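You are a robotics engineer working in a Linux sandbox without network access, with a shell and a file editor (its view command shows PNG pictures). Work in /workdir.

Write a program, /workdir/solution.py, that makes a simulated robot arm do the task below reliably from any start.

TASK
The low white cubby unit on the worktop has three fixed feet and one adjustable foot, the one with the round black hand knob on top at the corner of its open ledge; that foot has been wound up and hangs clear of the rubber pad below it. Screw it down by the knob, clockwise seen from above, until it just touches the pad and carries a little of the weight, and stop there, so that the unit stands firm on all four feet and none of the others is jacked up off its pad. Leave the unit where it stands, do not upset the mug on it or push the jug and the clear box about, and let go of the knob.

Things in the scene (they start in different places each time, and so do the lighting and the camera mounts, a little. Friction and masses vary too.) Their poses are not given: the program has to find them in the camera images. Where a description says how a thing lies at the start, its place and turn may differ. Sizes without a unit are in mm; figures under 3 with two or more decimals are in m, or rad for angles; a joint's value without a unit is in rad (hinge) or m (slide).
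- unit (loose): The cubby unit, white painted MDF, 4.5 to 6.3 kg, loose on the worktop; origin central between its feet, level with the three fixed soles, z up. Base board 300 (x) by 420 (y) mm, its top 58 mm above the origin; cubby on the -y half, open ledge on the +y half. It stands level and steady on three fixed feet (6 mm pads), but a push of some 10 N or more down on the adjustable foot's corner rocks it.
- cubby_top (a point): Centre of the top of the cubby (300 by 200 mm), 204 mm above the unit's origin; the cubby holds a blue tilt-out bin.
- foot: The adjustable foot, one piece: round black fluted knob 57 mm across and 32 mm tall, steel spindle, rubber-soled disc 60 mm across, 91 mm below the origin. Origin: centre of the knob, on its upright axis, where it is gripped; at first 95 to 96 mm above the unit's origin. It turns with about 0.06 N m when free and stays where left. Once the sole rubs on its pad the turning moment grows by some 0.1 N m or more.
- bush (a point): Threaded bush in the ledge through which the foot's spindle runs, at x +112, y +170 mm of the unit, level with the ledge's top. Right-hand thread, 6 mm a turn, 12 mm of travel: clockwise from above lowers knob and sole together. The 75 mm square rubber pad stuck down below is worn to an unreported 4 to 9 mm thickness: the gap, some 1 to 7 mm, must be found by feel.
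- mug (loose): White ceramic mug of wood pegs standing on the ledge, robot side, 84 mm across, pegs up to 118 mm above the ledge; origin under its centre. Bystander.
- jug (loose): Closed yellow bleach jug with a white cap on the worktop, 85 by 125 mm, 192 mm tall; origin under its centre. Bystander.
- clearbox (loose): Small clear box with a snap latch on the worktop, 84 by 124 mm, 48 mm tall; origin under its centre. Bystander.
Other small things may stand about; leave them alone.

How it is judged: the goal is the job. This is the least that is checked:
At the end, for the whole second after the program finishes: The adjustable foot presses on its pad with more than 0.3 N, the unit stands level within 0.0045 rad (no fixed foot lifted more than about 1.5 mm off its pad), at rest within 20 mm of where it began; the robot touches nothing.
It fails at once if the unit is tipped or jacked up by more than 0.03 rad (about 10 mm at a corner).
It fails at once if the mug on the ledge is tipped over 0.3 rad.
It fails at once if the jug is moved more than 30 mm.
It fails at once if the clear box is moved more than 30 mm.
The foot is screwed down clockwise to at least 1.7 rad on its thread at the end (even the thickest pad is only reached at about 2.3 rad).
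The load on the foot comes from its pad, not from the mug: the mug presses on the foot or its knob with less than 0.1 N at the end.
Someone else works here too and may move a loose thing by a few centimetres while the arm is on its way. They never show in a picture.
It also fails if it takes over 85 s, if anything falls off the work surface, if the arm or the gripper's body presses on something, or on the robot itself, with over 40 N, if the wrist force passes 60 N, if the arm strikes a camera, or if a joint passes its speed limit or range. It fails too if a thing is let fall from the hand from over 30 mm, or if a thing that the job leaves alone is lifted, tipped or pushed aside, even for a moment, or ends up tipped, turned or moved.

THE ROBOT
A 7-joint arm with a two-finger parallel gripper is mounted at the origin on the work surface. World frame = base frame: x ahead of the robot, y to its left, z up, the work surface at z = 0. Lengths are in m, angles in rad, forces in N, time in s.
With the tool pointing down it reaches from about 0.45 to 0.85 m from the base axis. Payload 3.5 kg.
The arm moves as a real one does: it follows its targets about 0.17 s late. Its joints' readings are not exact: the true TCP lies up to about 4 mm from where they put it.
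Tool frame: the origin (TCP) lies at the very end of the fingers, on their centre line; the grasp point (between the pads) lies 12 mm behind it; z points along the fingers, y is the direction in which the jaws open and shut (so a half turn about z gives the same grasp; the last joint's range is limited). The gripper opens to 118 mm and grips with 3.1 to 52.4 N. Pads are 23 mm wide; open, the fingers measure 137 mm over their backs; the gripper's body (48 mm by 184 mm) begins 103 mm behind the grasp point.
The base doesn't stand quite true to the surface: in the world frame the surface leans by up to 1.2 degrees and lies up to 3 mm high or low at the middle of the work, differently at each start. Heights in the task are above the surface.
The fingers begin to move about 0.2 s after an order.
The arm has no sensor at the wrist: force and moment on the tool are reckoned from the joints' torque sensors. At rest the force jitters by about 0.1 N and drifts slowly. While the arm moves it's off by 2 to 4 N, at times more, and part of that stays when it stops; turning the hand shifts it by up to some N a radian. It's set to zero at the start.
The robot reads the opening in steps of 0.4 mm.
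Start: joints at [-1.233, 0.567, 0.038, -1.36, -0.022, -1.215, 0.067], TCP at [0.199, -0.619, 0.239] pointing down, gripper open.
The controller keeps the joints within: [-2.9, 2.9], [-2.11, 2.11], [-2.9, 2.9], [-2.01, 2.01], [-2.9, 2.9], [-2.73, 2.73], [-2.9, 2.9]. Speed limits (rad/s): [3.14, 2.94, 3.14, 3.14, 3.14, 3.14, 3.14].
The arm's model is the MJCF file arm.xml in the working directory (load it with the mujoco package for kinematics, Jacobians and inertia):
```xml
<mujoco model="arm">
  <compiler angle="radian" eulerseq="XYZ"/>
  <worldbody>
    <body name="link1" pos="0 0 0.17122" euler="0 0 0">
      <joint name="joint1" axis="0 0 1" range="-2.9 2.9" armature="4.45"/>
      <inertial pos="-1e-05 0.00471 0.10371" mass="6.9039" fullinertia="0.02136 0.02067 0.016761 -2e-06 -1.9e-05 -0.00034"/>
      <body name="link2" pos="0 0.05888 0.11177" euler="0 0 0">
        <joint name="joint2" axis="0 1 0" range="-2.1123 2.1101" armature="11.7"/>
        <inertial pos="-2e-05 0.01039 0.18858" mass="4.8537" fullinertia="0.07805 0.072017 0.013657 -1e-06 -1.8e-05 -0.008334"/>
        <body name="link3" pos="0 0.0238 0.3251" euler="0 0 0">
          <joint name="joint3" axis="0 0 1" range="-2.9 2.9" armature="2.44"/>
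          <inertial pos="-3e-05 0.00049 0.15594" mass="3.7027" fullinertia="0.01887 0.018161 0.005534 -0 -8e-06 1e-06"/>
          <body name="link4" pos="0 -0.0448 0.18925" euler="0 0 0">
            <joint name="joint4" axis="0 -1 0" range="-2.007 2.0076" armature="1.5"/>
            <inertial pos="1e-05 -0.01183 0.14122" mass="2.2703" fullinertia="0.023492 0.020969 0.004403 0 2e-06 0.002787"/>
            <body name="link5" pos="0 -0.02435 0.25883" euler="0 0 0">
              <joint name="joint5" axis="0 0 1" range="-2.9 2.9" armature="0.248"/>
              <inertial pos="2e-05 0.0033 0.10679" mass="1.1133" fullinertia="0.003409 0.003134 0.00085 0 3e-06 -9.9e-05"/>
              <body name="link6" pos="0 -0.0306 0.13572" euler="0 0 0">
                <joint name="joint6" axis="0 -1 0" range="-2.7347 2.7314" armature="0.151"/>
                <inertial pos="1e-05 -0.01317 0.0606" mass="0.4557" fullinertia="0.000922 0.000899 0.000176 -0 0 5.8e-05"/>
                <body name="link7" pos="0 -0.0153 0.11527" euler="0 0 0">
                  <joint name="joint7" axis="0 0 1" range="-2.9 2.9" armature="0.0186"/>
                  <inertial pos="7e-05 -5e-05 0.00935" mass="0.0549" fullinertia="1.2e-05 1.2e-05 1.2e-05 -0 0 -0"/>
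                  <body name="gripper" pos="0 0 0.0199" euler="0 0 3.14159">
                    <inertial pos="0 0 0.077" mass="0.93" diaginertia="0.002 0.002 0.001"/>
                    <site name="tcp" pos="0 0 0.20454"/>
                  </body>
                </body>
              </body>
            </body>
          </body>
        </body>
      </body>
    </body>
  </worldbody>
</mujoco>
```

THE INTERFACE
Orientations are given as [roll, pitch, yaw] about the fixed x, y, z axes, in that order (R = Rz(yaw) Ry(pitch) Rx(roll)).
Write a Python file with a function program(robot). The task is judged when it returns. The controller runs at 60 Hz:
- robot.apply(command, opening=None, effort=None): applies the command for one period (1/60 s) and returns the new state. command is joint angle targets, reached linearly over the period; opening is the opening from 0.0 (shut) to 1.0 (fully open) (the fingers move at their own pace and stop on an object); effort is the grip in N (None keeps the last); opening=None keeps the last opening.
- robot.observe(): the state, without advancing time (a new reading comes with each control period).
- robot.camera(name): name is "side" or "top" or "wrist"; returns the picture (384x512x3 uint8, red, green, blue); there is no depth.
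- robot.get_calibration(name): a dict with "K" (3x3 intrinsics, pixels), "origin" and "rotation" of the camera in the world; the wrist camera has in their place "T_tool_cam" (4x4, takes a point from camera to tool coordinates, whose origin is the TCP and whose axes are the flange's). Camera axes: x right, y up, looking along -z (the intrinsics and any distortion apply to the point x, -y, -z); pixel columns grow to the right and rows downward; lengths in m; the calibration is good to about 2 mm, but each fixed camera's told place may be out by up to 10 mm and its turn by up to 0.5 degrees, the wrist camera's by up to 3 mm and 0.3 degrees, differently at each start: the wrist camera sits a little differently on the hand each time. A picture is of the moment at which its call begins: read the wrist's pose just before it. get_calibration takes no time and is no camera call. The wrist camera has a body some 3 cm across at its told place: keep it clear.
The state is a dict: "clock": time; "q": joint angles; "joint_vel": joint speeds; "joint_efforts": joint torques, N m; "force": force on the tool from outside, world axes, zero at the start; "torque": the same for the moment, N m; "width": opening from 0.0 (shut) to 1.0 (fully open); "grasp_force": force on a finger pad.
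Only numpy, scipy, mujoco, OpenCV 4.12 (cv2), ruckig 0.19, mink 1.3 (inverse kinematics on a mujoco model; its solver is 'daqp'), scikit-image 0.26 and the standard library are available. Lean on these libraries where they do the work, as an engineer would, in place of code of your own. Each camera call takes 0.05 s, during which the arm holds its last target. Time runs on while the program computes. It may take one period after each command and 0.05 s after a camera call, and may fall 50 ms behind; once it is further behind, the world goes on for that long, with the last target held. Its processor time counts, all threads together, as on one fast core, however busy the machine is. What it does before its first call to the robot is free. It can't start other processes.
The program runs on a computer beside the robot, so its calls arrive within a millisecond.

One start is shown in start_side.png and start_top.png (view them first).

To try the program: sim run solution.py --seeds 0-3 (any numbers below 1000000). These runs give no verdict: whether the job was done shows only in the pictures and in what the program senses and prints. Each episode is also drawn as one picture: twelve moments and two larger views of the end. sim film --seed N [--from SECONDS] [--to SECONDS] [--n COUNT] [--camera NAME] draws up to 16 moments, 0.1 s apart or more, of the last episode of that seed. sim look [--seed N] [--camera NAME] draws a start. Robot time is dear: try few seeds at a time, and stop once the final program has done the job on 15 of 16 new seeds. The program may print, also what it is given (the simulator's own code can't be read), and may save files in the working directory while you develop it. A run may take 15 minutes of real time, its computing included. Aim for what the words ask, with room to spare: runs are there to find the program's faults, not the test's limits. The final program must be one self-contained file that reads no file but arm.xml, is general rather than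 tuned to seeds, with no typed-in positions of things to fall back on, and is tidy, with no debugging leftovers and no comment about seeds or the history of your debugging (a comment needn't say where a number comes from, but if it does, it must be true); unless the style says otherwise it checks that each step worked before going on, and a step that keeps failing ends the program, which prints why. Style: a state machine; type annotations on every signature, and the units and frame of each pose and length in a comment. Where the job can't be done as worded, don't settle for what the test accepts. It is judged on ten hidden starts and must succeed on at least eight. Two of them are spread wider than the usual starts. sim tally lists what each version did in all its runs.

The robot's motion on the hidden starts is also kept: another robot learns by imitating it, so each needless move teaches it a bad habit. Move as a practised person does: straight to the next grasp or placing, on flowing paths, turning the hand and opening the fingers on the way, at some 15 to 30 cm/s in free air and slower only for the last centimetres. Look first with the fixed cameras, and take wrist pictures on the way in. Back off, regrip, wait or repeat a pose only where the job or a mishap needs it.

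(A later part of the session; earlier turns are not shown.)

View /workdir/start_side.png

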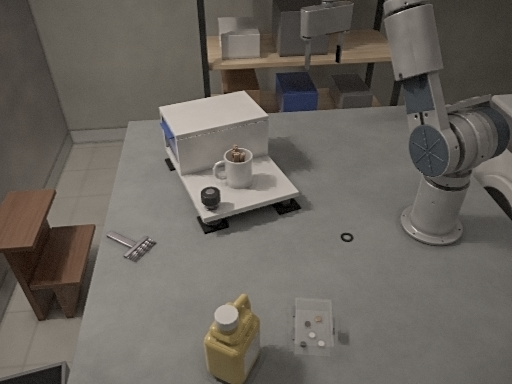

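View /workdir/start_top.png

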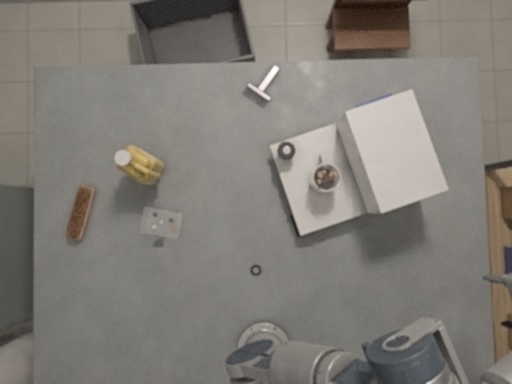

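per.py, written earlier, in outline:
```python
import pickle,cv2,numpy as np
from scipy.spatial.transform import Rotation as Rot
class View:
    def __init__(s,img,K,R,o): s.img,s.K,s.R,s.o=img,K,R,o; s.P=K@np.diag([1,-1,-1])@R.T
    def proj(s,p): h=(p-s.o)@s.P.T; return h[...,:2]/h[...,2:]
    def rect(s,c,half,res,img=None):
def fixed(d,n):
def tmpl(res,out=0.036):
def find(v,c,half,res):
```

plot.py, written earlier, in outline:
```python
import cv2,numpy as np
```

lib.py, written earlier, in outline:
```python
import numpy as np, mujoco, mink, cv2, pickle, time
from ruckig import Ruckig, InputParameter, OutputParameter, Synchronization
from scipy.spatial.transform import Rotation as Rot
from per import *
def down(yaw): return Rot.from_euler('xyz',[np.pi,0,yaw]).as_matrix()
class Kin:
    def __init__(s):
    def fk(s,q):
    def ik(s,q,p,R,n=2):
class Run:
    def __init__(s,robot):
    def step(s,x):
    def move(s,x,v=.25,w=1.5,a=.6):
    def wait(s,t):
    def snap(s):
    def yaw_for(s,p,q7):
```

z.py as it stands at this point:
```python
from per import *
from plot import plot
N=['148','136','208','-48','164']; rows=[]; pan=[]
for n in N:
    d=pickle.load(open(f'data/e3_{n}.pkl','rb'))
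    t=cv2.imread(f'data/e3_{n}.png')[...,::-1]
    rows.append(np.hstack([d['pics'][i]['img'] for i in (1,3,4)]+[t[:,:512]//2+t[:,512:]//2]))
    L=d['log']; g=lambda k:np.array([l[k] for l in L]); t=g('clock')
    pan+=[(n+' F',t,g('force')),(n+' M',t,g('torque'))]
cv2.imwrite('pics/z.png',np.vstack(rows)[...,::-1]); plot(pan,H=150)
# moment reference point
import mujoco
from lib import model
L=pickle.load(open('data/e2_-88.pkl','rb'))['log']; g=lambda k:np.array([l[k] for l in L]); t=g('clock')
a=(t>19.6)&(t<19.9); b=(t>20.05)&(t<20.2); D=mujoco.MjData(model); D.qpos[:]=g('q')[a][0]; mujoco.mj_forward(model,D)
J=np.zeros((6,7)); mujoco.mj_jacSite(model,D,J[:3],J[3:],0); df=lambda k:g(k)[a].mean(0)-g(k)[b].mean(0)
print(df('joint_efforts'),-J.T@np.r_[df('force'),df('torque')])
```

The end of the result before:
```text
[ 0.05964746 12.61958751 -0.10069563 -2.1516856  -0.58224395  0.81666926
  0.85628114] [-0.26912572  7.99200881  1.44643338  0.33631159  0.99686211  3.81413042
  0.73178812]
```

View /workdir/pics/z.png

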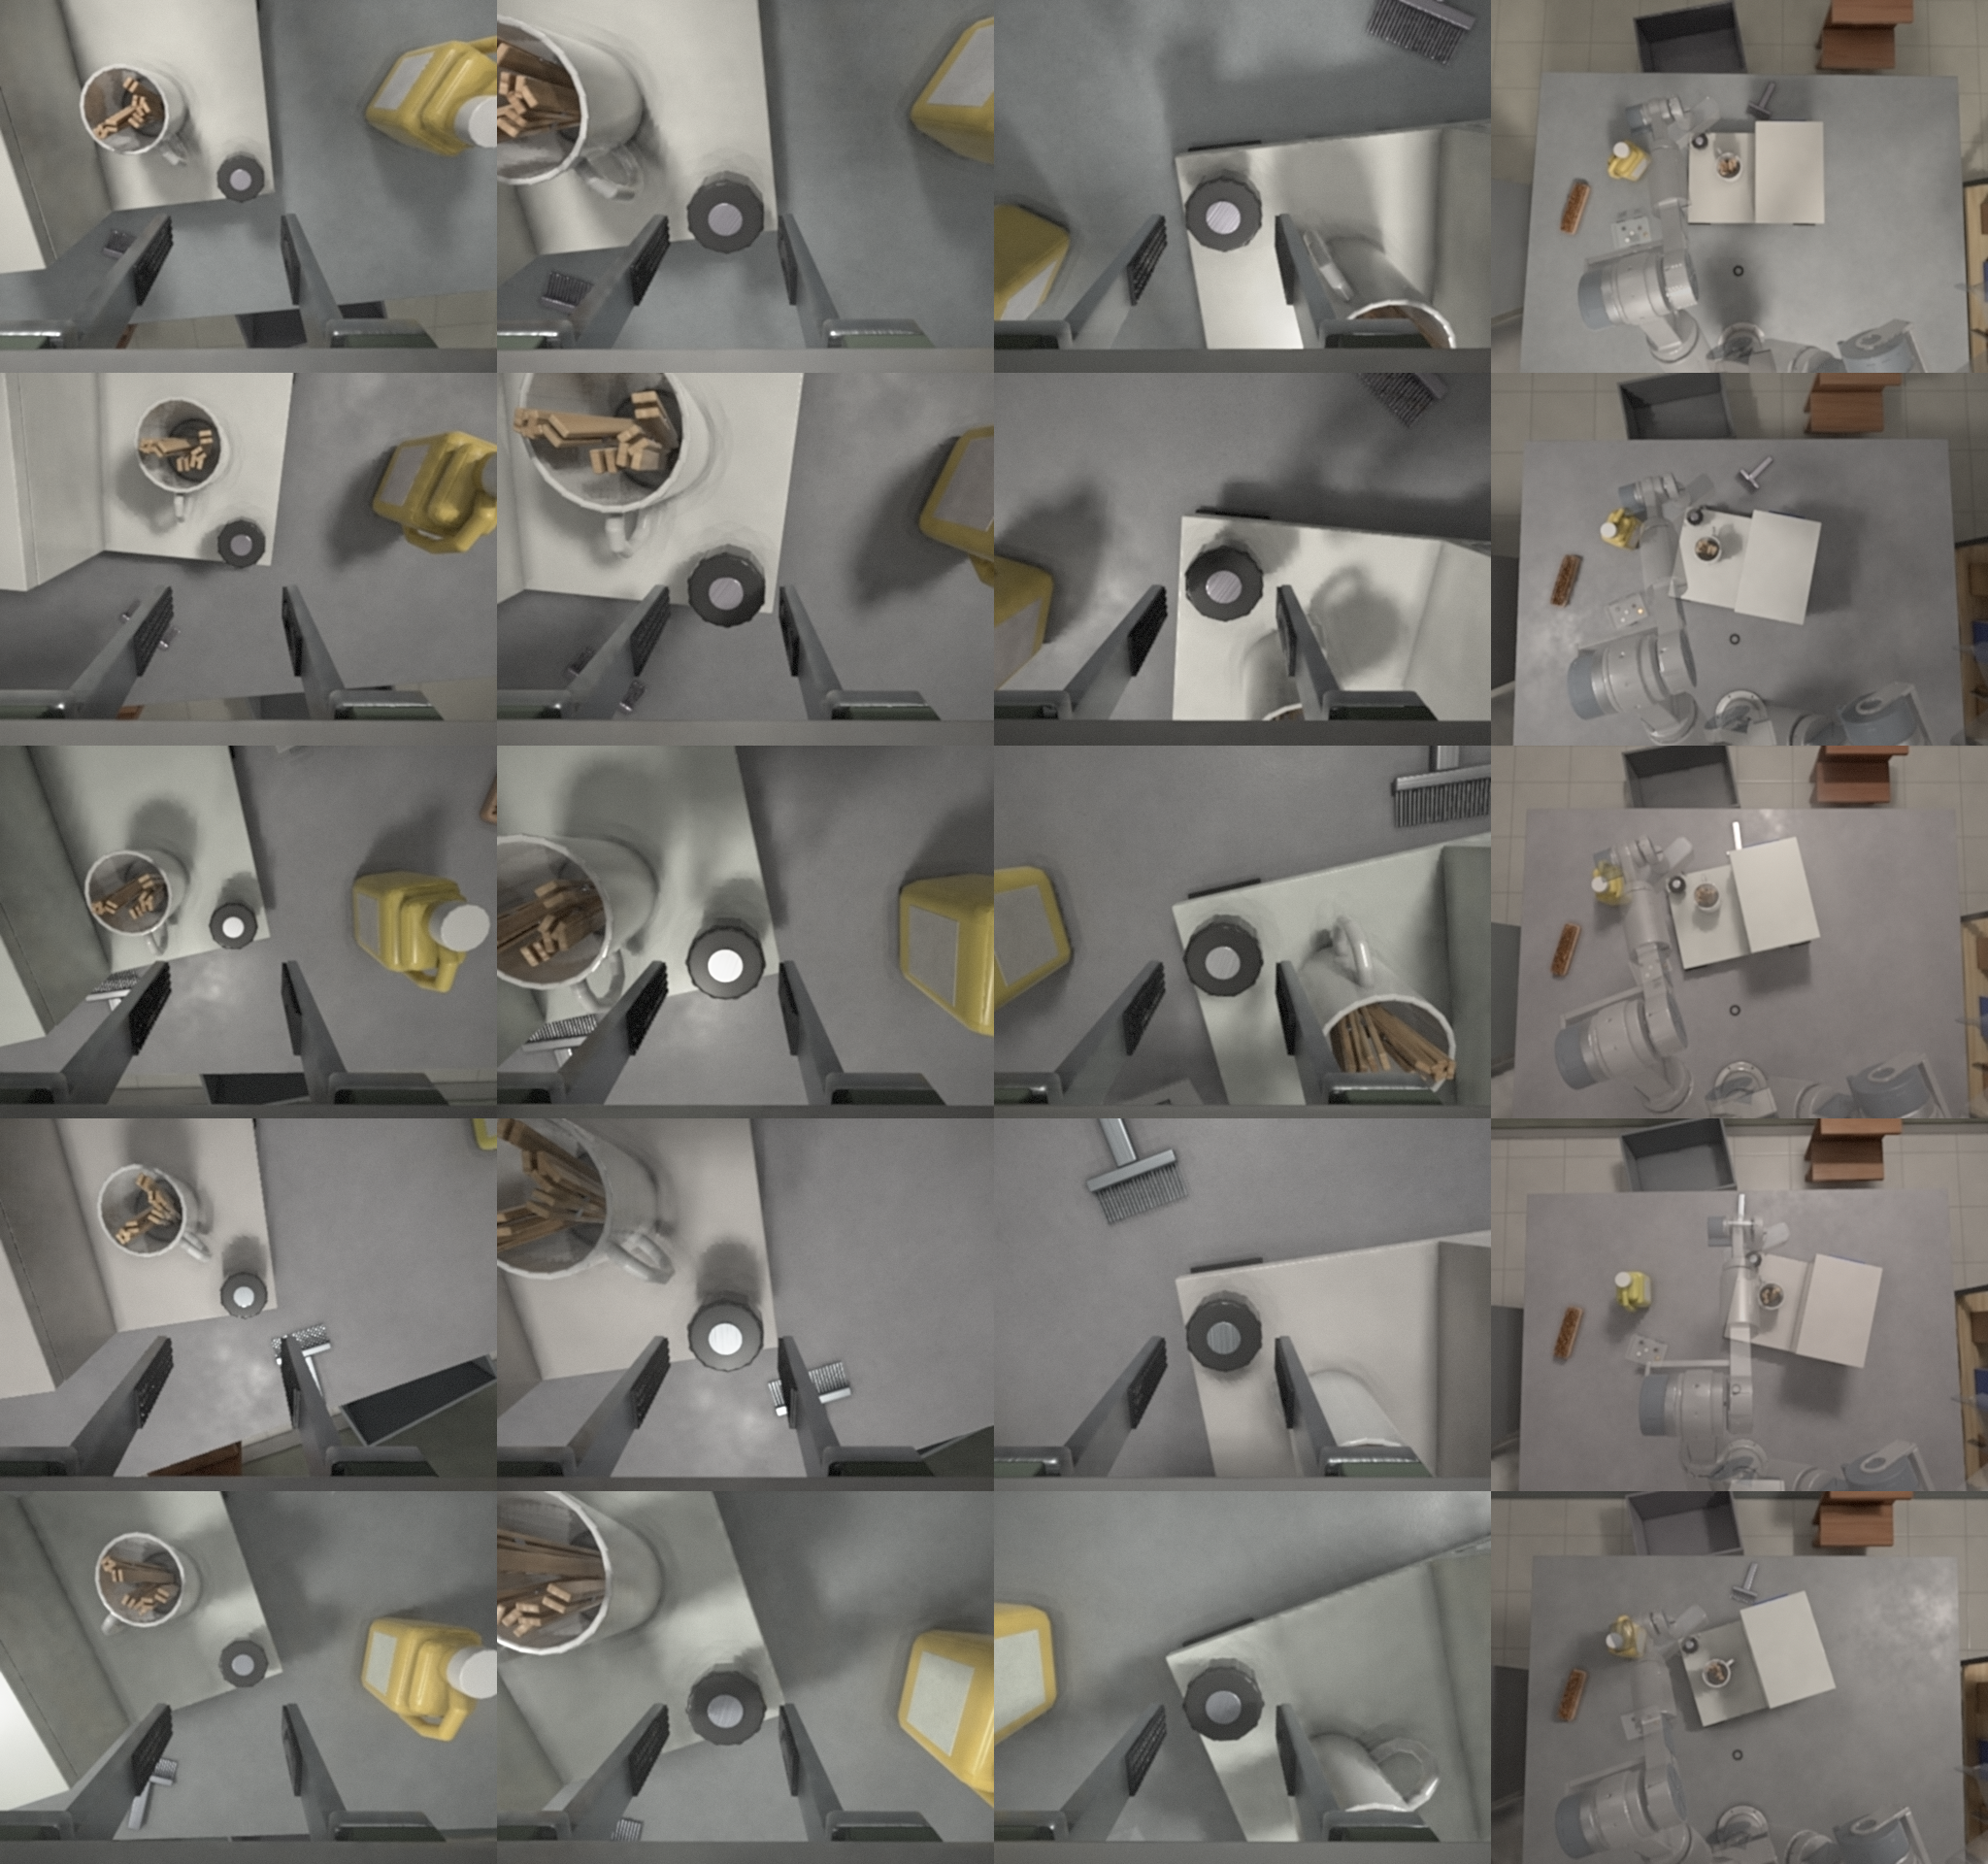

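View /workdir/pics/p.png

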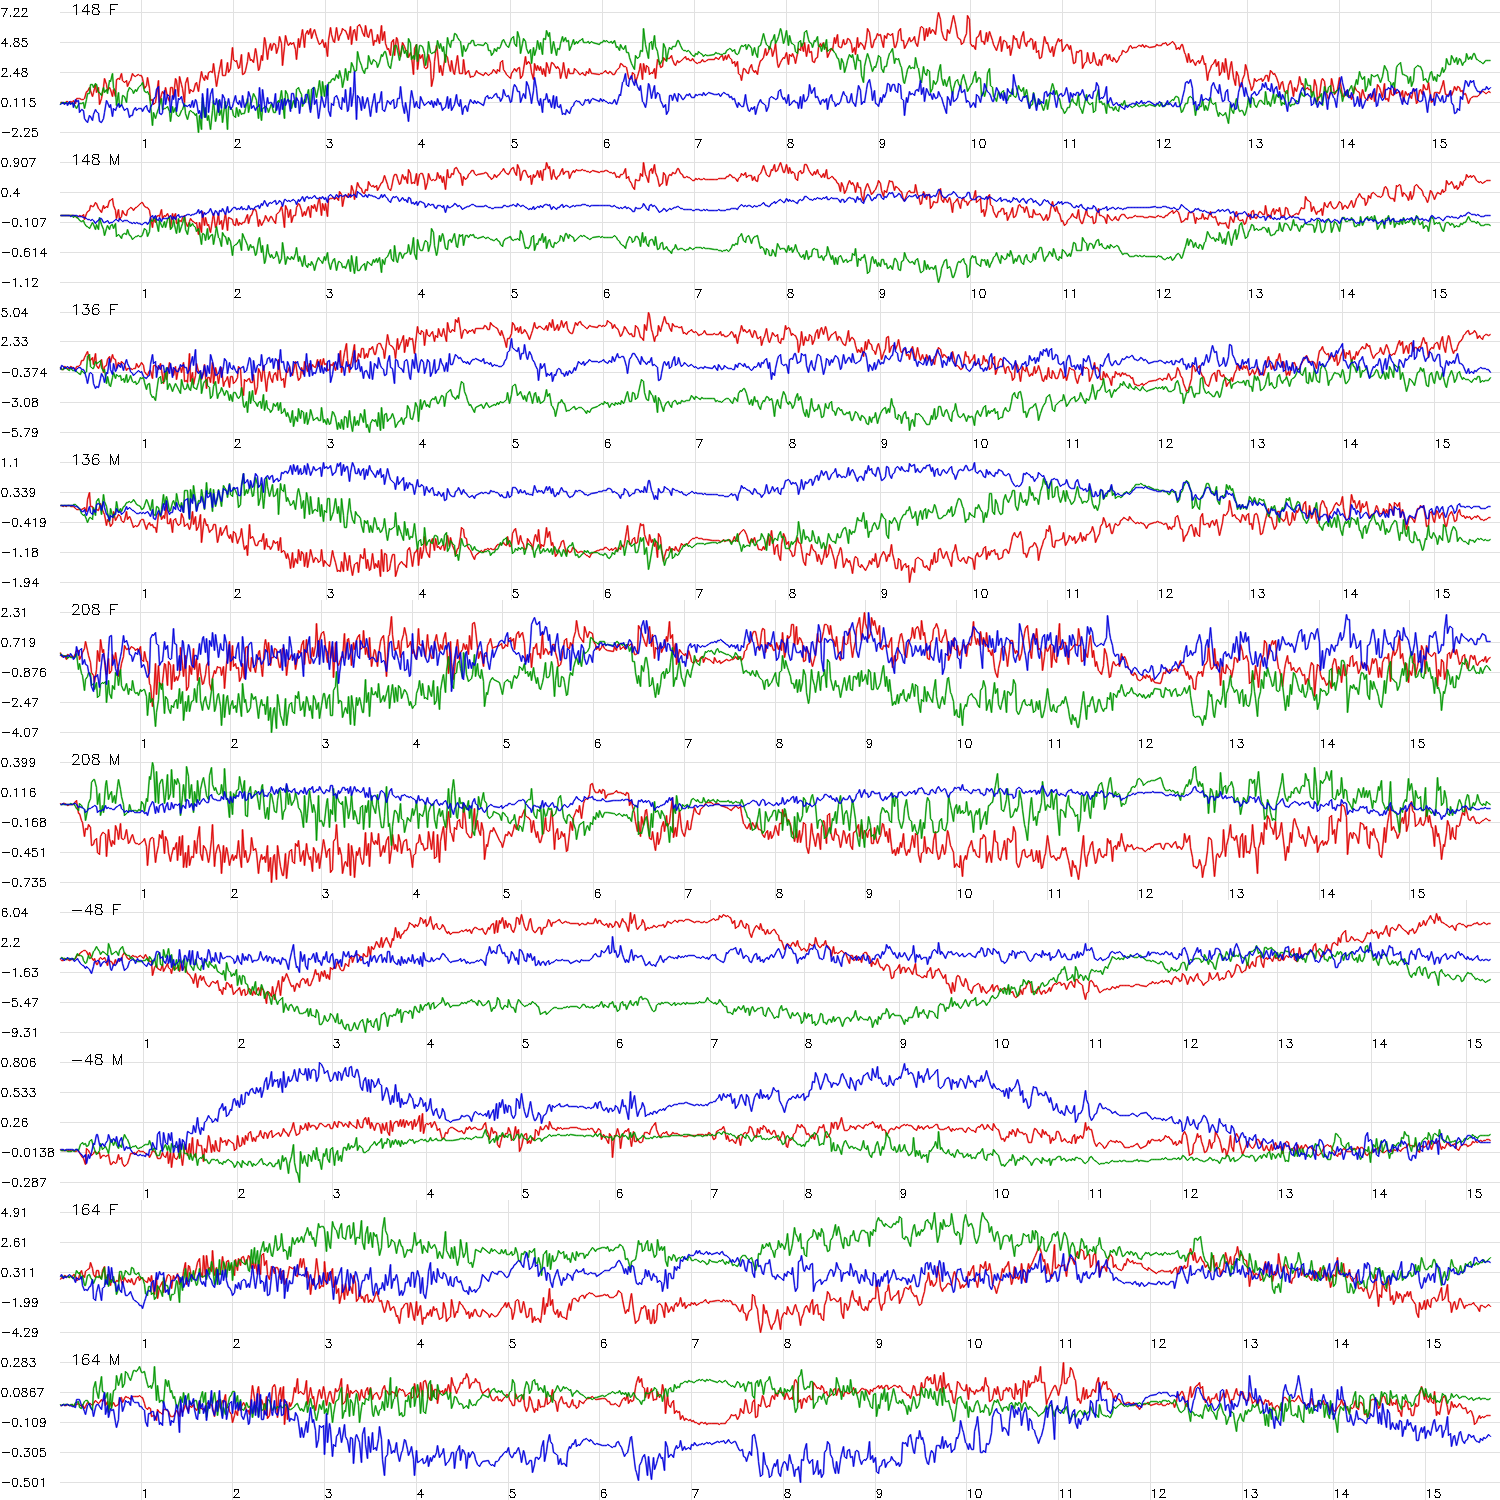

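```bash
cd /workdir; cat > z.py <<'E'
from per import *
from plot import plot
from lib import Kin
k=Kin()
N=['148','136','208','-48','164']; rows=[]; pan=[]
from scipy.ndimage import uniform_filter1d as uf
for n in N:
    d=pickle.load(open(f'data/e3_{n}.pkl','rb'))
    L=d['log']; g=lambda k:np.array([l[k] for l in L]); t=g('clock')
    R=np.array([k.fk(q)[:3,:3] for q in g('q')]); W=np.c_[g('force'),g('torque')]
    yaw=np.unwrap(np.arctan2(R[:,1,0],R[:,0,0])); A=np.c_[np.cos(yaw)-np.cos(yaw[0]),np.sin(yaw)-np.sin(yaw[0])]
    tr=t<7.2; c=np.linalg.lstsq(np.c_[A,t*0+1][tr],W[tr],rcond=None)[0]; res=W-np.c_[A,t*0+1]@c
    print(n,c.round(2)); m=(abs(g('joint_vel')[:,6]-.8)<.05)&(t>7.5); tau=g('joint_efforts')[:,6]
    print('std',tau[m].std(),uf(tau,10)[m].std(),res[m,5].std(),uf(res[:,5],10)[m].std())
    pan+=[(n+' tau7',t,np.c_[tau,uf(tau,10)]),(n+' Mz res',t,np.c_[res[:,5],uf(res[:,5],10)])]
    print(uf(res,20,axis=0)[m].std(0).round(2),res[m].mean(0).round(2))
plot(pan,H=150)
E
python z.py
```

View /workdir/pics/p.png

```text
148 [[ 0.5  -2.56 -0.21 -0.39 -0.07  0.01]
 [ 2.31  0.69  0.16  0.1  -0.34  0.2 ]
 [ 0.93  0.39 -0.15  0.07 -0.16 -0.06]]
std 0.16646397997203602 0.16395752412252523 0.03350739731200296 0.01864090821142282
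[0.16 0.31 0.31 0.05 0.03 0.02] [ 0.1   0.24  0.51  0.03 -0.   -0.  ]
136 [[-2.3  -0.11 -0.21  0.03  0.73  0.13]
 [ 0.03 -2.08  0.14 -0.62  0.    0.55]
 [ 0.34 -0.86 -0.1  -0.28 -0.11 -0.12]]
std 0.4478276035059922 0.4380281054323814 0.10827640419712338 0.058613576148133485
[0.33 0.19 0.3  0.07 0.11 0.05] [ 0.26  0.36  0.48  0.13 -0.06 -0.04]
208 [[-0.42 -0.98 -0.17 -0.17  0.08  0.04]
 [ 0.38 -0.62 -0.01 -0.12 -0.07  0.08]
 [-0.46 -1.54  0.07 -0.28  0.07 -0.03]]
std 0.07077991289076194 0.06574091151178257 0.02926664042747633 0.01496723867580537
[0.32 0.3  0.25 0.05 0.05 0.01] [ 0.13  0.13  0.4   0.03 -0.02 -0.  ]
-48 [[-4.62  0.46 -0.07 -0.01 -0.13  0.12]
 [-0.85 -4.23  0.17  0.14 -0.04  0.36]
 [-0.11  0.35 -0.21 -0.04  0.02  0.04]]
std 0.27245797408837885 0.2681633133310777 0.06254114514153844 0.042535187675777464
[0.3  0.25 0.25 0.04 0.06 0.04] [ 0.15  0.45  0.6   0.01  0.   -0.02]
164 [[ 1.62 -0.12 -0.37 -0.01 -0.04  0.15]
 [-0.26  1.83  0.1   0.04 -0.05 -0.08]
 [-0.13 -0.41 -0.48 -0.01  0.08 -0.04]]
std 0.15995150078965306 0.1502608264724788 0.07267054892796848 0.048131349741807085
[0.34 0.24 0.39 0.03 0.06 0.04] [ 0.06  0.41  0.45  0.03 -0.02 -0.02]
```

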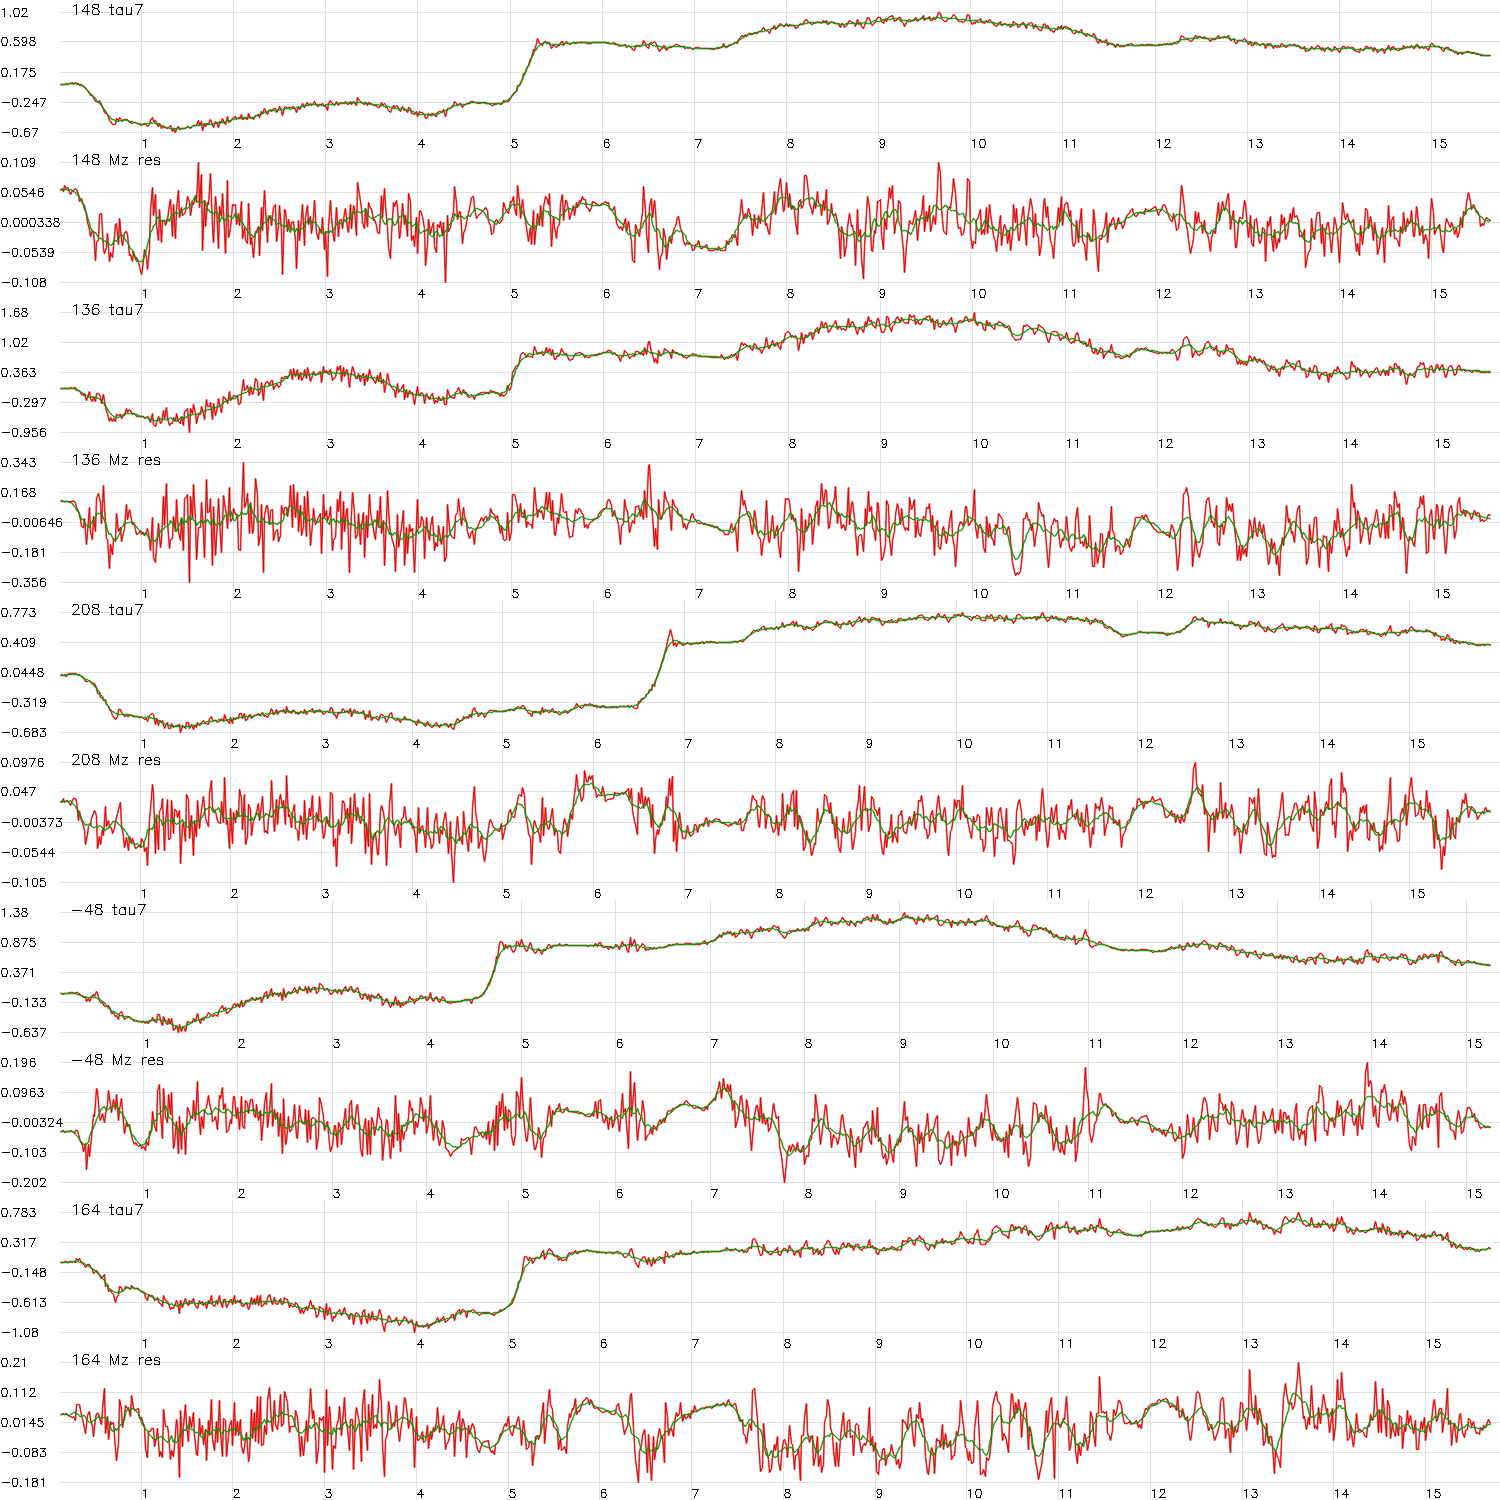

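```bash
cd /workdir; cat > z.py <<'E'
from per import *
from plot import plot
from lib import Kin
k=Kin()
N=['e3_148','e3_136','e3_208','e3_-48','e3_164','e2_-88']; rows=[]; pan=[]
from scipy.ndimage import uniform_filter1d as uf
for n in N:
    d=pickle.load(open(f'data/{n}.pkl','rb'))
    L=d['log']; g=lambda k:np.array([l[k] for l in L]); t=g('clock')
    W=np.c_[g('force'),g('torque')]; tr=t<4.5
    A=np.c_[W[:,:3],t*0+1]; c=np.linalg.lstsq(A[tr],W[tr,3:],rcond=None)[0]; res=W[:,3:]-A@c
    m=(abs(g('joint_vel')[:,6]-.8)<.05)&(t>7.5)
    print(n,c.T.round(3),res[m].std(0),uf(res,10,axis=0)[m].std(0))
    e=g('qc')[:,6]-g('q')[:,6]; s=t>(7.5 if n[1]=='3' else 11.5)
    pan+=[(n+' Mz res',t[s],res[s,2]),(n+' e7',t[s],np.clip(e[s],np.median(e[m])-.008,np.median(e[m])+.008))]
plot(pan,H=140)
E
python z.py
```

View /workdir/pics/p.png

```text
e3_148 [[ 0.002  0.146 -0.005 -0.   ]
 [-0.149  0.002  0.01  -0.015]
 [ 0.071  0.009  0.023 -0.097]] [0.03745948 0.03691114 0.05513233] [0.02921979 0.02920135 0.04055341]
e3_136 [[-0.042  0.288  0.009 -0.044]
 [-0.304  0.005  0.04   0.02 ]
 [-0.031 -0.222 -0.002 -0.227]] [0.1135715  0.12592223 0.18431935] [0.08443795 0.10305687 0.12965001]
e3_208 [[-0.011  0.178  0.02  -0.016]
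 [-0.174  0.002  0.    -0.001]
 [ 0.022 -0.043  0.011 -0.047]] [0.03083835 0.03269013 0.05650892] [0.0164921  0.02215531 0.04352425]
e3_-48 [[ 0.002 -0.033  0.022 -0.013]
 [ 0.029  0.005  0.012  0.025]
 [-0.04  -0.075  0.006  0.064]] [0.05636945 0.07101253 0.07179105] [0.04724254 0.06036877 0.0415958 ]
e3_164 [[-0.014  0.022  0.013  0.005]
 [-0.021 -0.023 -0.026  0.04 ]
 [ 0.063 -0.033 -0.011 -0.05 ]] [0.04836294 0.06566852 0.09593143] [0.03541934 0.05156187 0.06597646]
e2_-88 [[ 0.026 -0.01  -0.023  0.   ]
 [ 0.002 -0.002 -0.032  0.   ]
 [ 0.006  0.036 -0.001 -0.003]] [0.44563661 0.6468255  0.31243878] [0.4411146  0.63651129 0.31095432]
```

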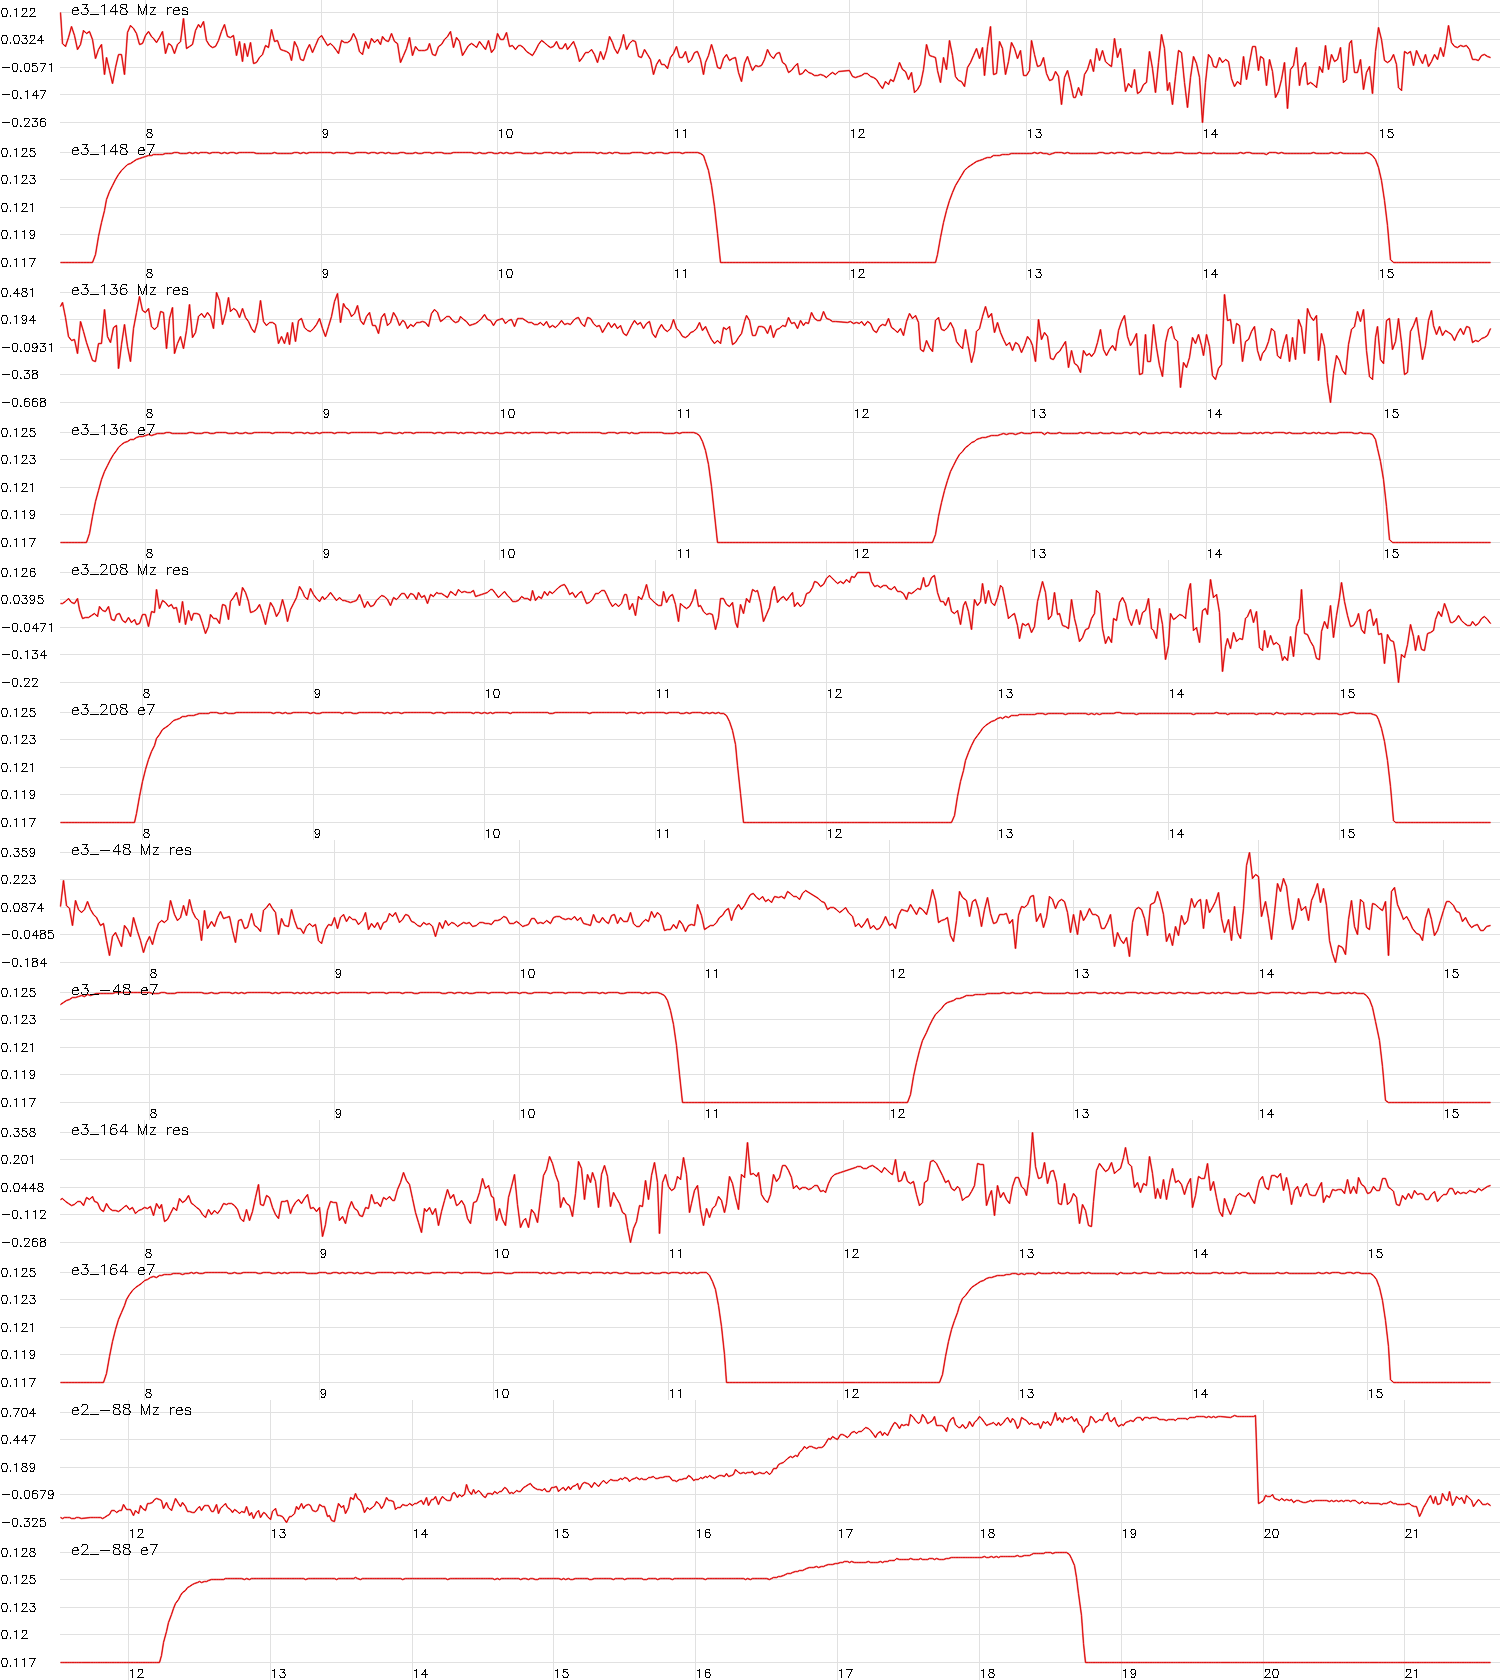

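```bash
cd /workdir; cat > z.py <<'E'
from per import *
from plot import plot
from lib import Kin
from scipy.optimize import least_squares
from scipy.signal import lfilter
k=Kin()
N=['e3_148','e3_136','e3_208','e3_-48','e3_164','e2_-88']; pan=[]
from scipy.ndimage import uniform_filter1d as uf
def model(p,u):
    d=int(p[0]); u=np.interp(np.arange(len(u))-p[0],np.arange(len(u)),u); u0=u[0]; y=u-u0
    for a in p[1:3]: y=lfilter([1-a],[1,-a],y)
    return y+u0
for n in N:
    d=pickle.load(open(f'data/{n}.pkl','rb'))
    L=d['log']; g=lambda k:np.array([l[k] for l in L]); t=g('clock')
    R=np.array([k.fk(q)[:3,:3] for q in g('q')]); F=np.einsum('nji,nj->ni',R,g('force'))
    tr=t<4.5; yaw=np.arctan2(R[:,1,0],R[:,0,0])
    A=np.c_[F[:,:2],np.cos(yaw),np.sin(yaw),t*0+1]; c=np.linalg.lstsq(A[tr],g('torque')[tr,2],rcond=None)[0]; res=g('torque')[:,2]-A@c
    m=(abs(g('joint_vel')[:,6]-.8)<.05)&(t>7.5); print(n,c.round(3),res[m].std())
    s=t>(7.0 if n[1]=='3' else 11); u=g('qc')[s,6]; q=g('q')[s,6]; mv=(g('joint_vel')[s,6]>.05)&(t[s]<16.4)
    f=least_squares(lambda p:(model(p,u)-q-p[3])[mv]*1e3,[2.5,.8,.5,0]); print(f.x,f.fun.std())
    pan+=[(n+' res mrad',t[s],np.clip((model(f.x,u)-q)*1e3,-3,4))]
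    if n[1]=='2': pan+=[('Mz',t[s],g('torque')[s,2]),('e',t[s],np.clip((u-q)*1e3,124.5,128))]
plot(pan,H=180)
E
python z.py
```

View /workdir/pics/p.png

```text
e3_148 [0.027 0.042 0.018 0.033 0.008] 0.008518578182799252
[ 2.36575499e+00  8.22856013e-01  7.04997433e-01 -2.21418791e-04] 0.03870988796139701
e3_136 [-0.154  0.107  0.05   0.045  0.005] 0.029472846391568917
[ 2.35750334e+00  8.22427385e-01  7.06890622e-01 -2.21559727e-04] 0.039954558040989234
e3_208 [-0.042  0.024  0.005  0.005  0.002] 0.005406243925913325
[ 2.35696083e+00  8.22380415e-01  7.07107442e-01 -2.03853748e-04] 0.05086254712149261
e3_-48 [-0.08   0.038  0.029  0.03   0.018] 0.012628153494000345
[2.99999898 0.81757017 0.60776777 0.0045788 ] 2.0142569043421177
e3_164 [-0.081 -0.042  0.019 -0.013 -0.011] 0.015475175928578343
[ 2.36322777e+00  8.22506718e-01  7.06217824e-01 -2.27201443e-04] 0.03966375707105602
e2_-88 [-0.017 -0.042 -0.012 -0.014 -0.004] 0.26885737279934596
[2.13772080e+00 8.17370275e-01 7.34195717e-01 3.00406746e-04] 0.02730215367280167
```

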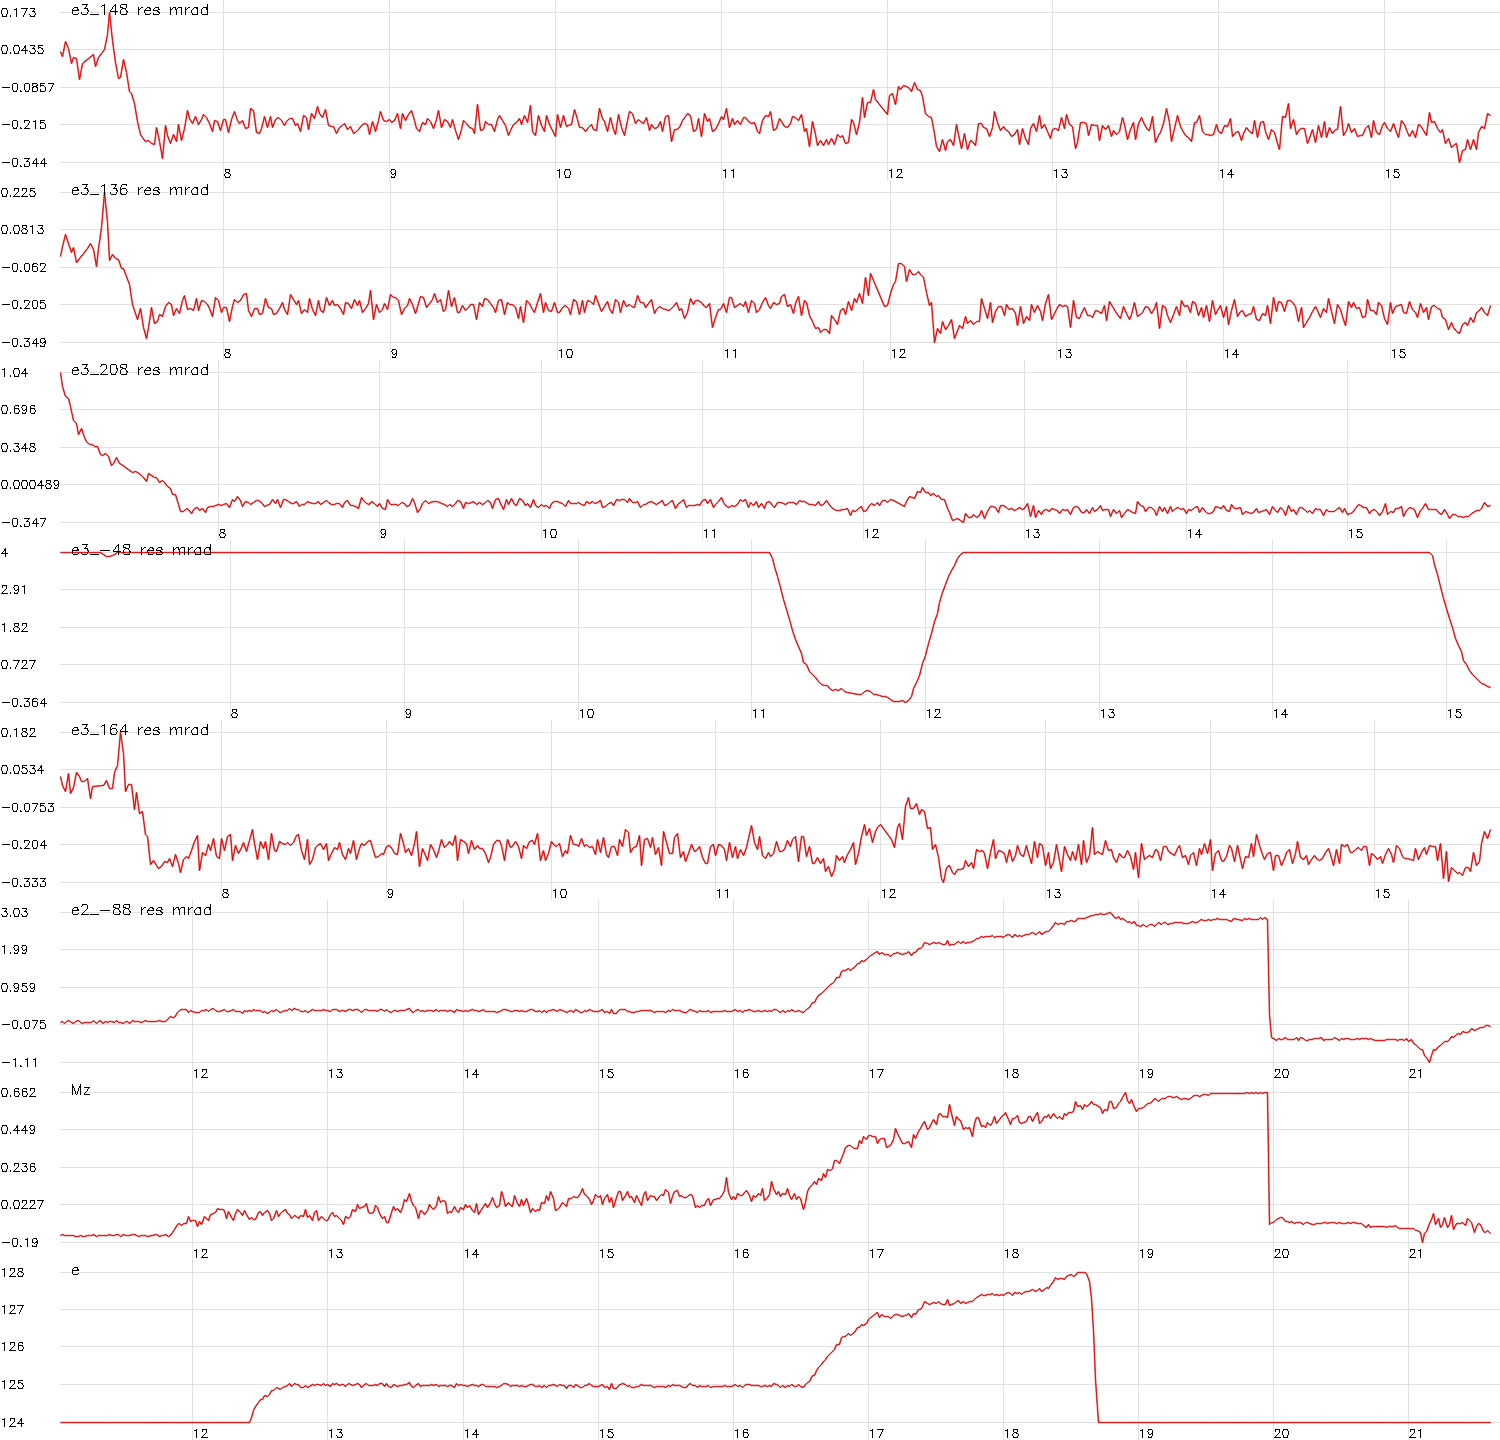

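```bash
cd /workdir; cat > per2.py <<'E'
from per import *
import time
from scipy.ndimage import map_coordinates
from scipy.optimize import minimize
def logi(img): return cv2.GaussianBlur(np.log(cv2.cvtColor(img,cv2.COLOR_RGB2GRAY).astype('f4')+12),(0,0),.8)
def rings(v,c,half,res,rs,soft):
    g=v.rect(c,half,res,logi(v.img)); gx,gy=cv2.Sobel(g,-1,1,0,scale=1/8),cv2.Sobel(g,-1,0,1,scale=1/8); m=np.hypot(gx,gy)+soft
    out=[]
    for r,sg in rs:
        n=int(r/res)+3; y,x=np.mgrid[-n:n+1,-n:n+1]; d=np.hypot(x,y)+1e-6; w=np.exp(-.5*(d-r/res)**2/.8**2); w/=w.sum()
        out.append(sg*(cv2.filter2D(gx/m,-1,(w*x/d).astype('f4'))+cv2.filter2D(gy/m,-1,(w*y/d).astype('f4'))))
    return out
def knob(v,c,half,res,soft=.03):
    a,b=rings(v,c,half,res,[(.028,1),(.012,-1)],soft); m=np.sqrt(a.clip(0)*b.clip(0))
    _,s,_,l=cv2.minMaxLoc(m); m2=m.copy(); cv2.circle(m2,l,int(.02/res),0,-1)
    return c+np.r_[(np.array(l)-(m.shape[0]-1)/2)*res,0],s,m2.max()
def wv(d,p,off=np.zeros(3)):
    C=d['cal']['T_tool_cam'].copy(); C[:3,3]+=off; C=p['T']@C; return View(p['img'],d['cal']['K'],C[:3,:3],C[:3,3])
if __name__=='__main__':
    d=pickle.load(open('data/s2.pkl','rb')); r=[]
    for s in range(20,100):
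        d['top']=cv2.imread(f'looks/top_{s}.png')[...,::-1].copy(); t=time.time()
        k,a,b=knob(fixed(d,'top'),np.array([.55,0,.1175]),.5,.0025); r.append((a,b)); 
        if a-b<.2: print(s,k,a,b)
    print(np.min(r,0),np.max(r,0),time.time()-t)
    for i in range(12):
        d=pickle.load(open(f'data/s{i}.pkl','rb')); k,a,b=knob(fixed(d,'top'),np.array([.55,0,.1175]),.5,.0025); k2,a2,b2=knob(fixed(d,'side'),k,.1,.002); print(i,k,round(a,2),round(b,2),(k2-k).round(3),round(a2,2),round(b2,2))
    for n in ['e3_148','e3_136','e3_208','e3_-48','e3_164','e2_-88']:
        d=pickle.load(open(f'data/{n}.pkl','rb'))
        for p in d['pics'][1:6]:
            t=time.time(); k,a,b=knob(wv(d,p),np.r_[p['T'][:2,3],.1175],.1,.001); print(n,k.round(3),round(a,2),round(b,2),round(time.time()-t,3))
E
python per2.py
```

```text
33 [0.71   0.1    0.1175] 0.8041796088218689 0.610744
57 [0.6725 0.14   0.1175] 0.7988715767860413 0.6793875
94 [0.64   0.19   0.1175] 0.7932995557785034 0.62860453
97 [0.6625 0.085  0.1175] 0.7889645099639893 0.5942805
[0.71476501 0.29385087] [0.84200221 0.67938751] 0.024012327194213867
0 [ 0.6375 -0.1275  0.1175] 0.82 0.57 [-0.006  0.01   0.   ] 0.61 0.3
1 [0.6075 0.2425 0.1175] 0.78 0.57 [ 0.008 -0.006  0.   ] 0.58 0.34
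2 [0.65   0.065  0.1175] 0.82 0.53 [0.004 0.01  0.   ] 0.69 0.37
3 [0.625  0.035  0.1175] 0.81 0.5 [-0.002  0.002  0.   ] 0.68 0.25
4 [0.6725 0.1475 0.1175] 0.8 0.53 [0.006 0.01  0.   ] 0.56 0.33
5 [0.65   0.1375 0.1175] 0.79 0.65 [0.004 0.004 0.   ] 0.59 0.35
6 [0.6125 0.12   0.1175] 0.79 0.52 [0.006 0.006 0.   ] 0.58 0.39
7 [ 0.6325 -0.1175  0.1175] 0.81 0.58 [0.006 0.002 0.   ] 0.61 0.31
8 [0.64   0.2075 0.1175] 0.81 0.6 [-0.004 -0.002  0.   ] 0.58 0.29
9 [0.5975 0.0325 0.1175] 0.81 0.41 [-0.004  0.022  0.   ] 0.58 0.29
10 [ 0.67   -0.205   0.1175] 0.81 0.48 [0.004 0.02  0.   ] 0.56 0.28
11 [ 0.5825 -0.0875  0.1175] 0.82 0.42 [ 0.024 -0.004  0.   ] 0.59 0.32
e3_148 [0.68  0.152 0.118] 0.77 0.28 0.009
e3_148 [0.68  0.152 0.118] 0.76 0.23 0.009
e3_148 [0.68  0.152 0.118] 0.72 0.27 0.009
e3_148 [0.682 0.152 0.118] 0.71 0.21 0.009
e3_148 [0.68  0.151 0.118] 0.74 0.27 0.009
e3_136 [0.652 0.142 0.118] 0.78 0.31 0.008
e3_136 [0.651 0.141 0.118] 0.79 0.24 0.008
e3_136 [0.651 0.141 0.118] 0.77 0.23 0.008
e3_136 [0.655 0.14  0.118] 0.79 0.33 0.008
e3_136 [0.652 0.14  0.118] 0.78 0.26 0.008
e3_208 [0.658 0.204 0.118] 0.81 0.33 0.009
e3_208 [0.657 0.203 0.118] 0.81 0.29 0.009
e3_208 [0.657 0.203 0.118] 0.76 0.26 0.008
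e3_208 [0.659 0.204 0.118] 0.8 0.24 0.008
e3_208 [0.658 0.203 0.118] 0.8 0.29 0.009
e3_-48 [ 0.682 -0.043  0.118] 0.73 0.22 0.008
e3_-48 [ 0.682 -0.043  0.118] 0.73 0.23 0.008
e3_-48 [ 0.682 -0.043  0.118] 0.67 0.23 0.008
e3_-48 [ 0.682 -0.043  0.118] 0.72 0.26 0.008
e3_-48 [ 0.682 -0.043  0.118] 0.67 0.21 0.008
e3_164 [0.615 0.171 0.118] 0.76 0.19 0.009
e3_164 [0.615 0.171 0.118] 0.76 0.19 0.009
e3_164 [0.615 0.171 0.118] 0.75 0.24 0.009
e3_164 [0.618 0.171 0.118] 0.7 0.27 0.009
e3_164 [0.616 0.169 0.118] 0.75 0.24 0.009
e2_-88 [ 0.595 -0.088  0.118] 0.78 0.37 0.009
e2_-88 [ 0.595 -0.088  0.118] 0.68 0.32 0.009
e2_-88 [ 0.599 -0.087  0.118] 0.75 0.29 0.008
e2_-88 [ 0.598 -0.088  0.118] 0.69 0.26 0.008
e2_-88 [ 0.598 -0.088  0.118] 0.63 0.3 0.008
```

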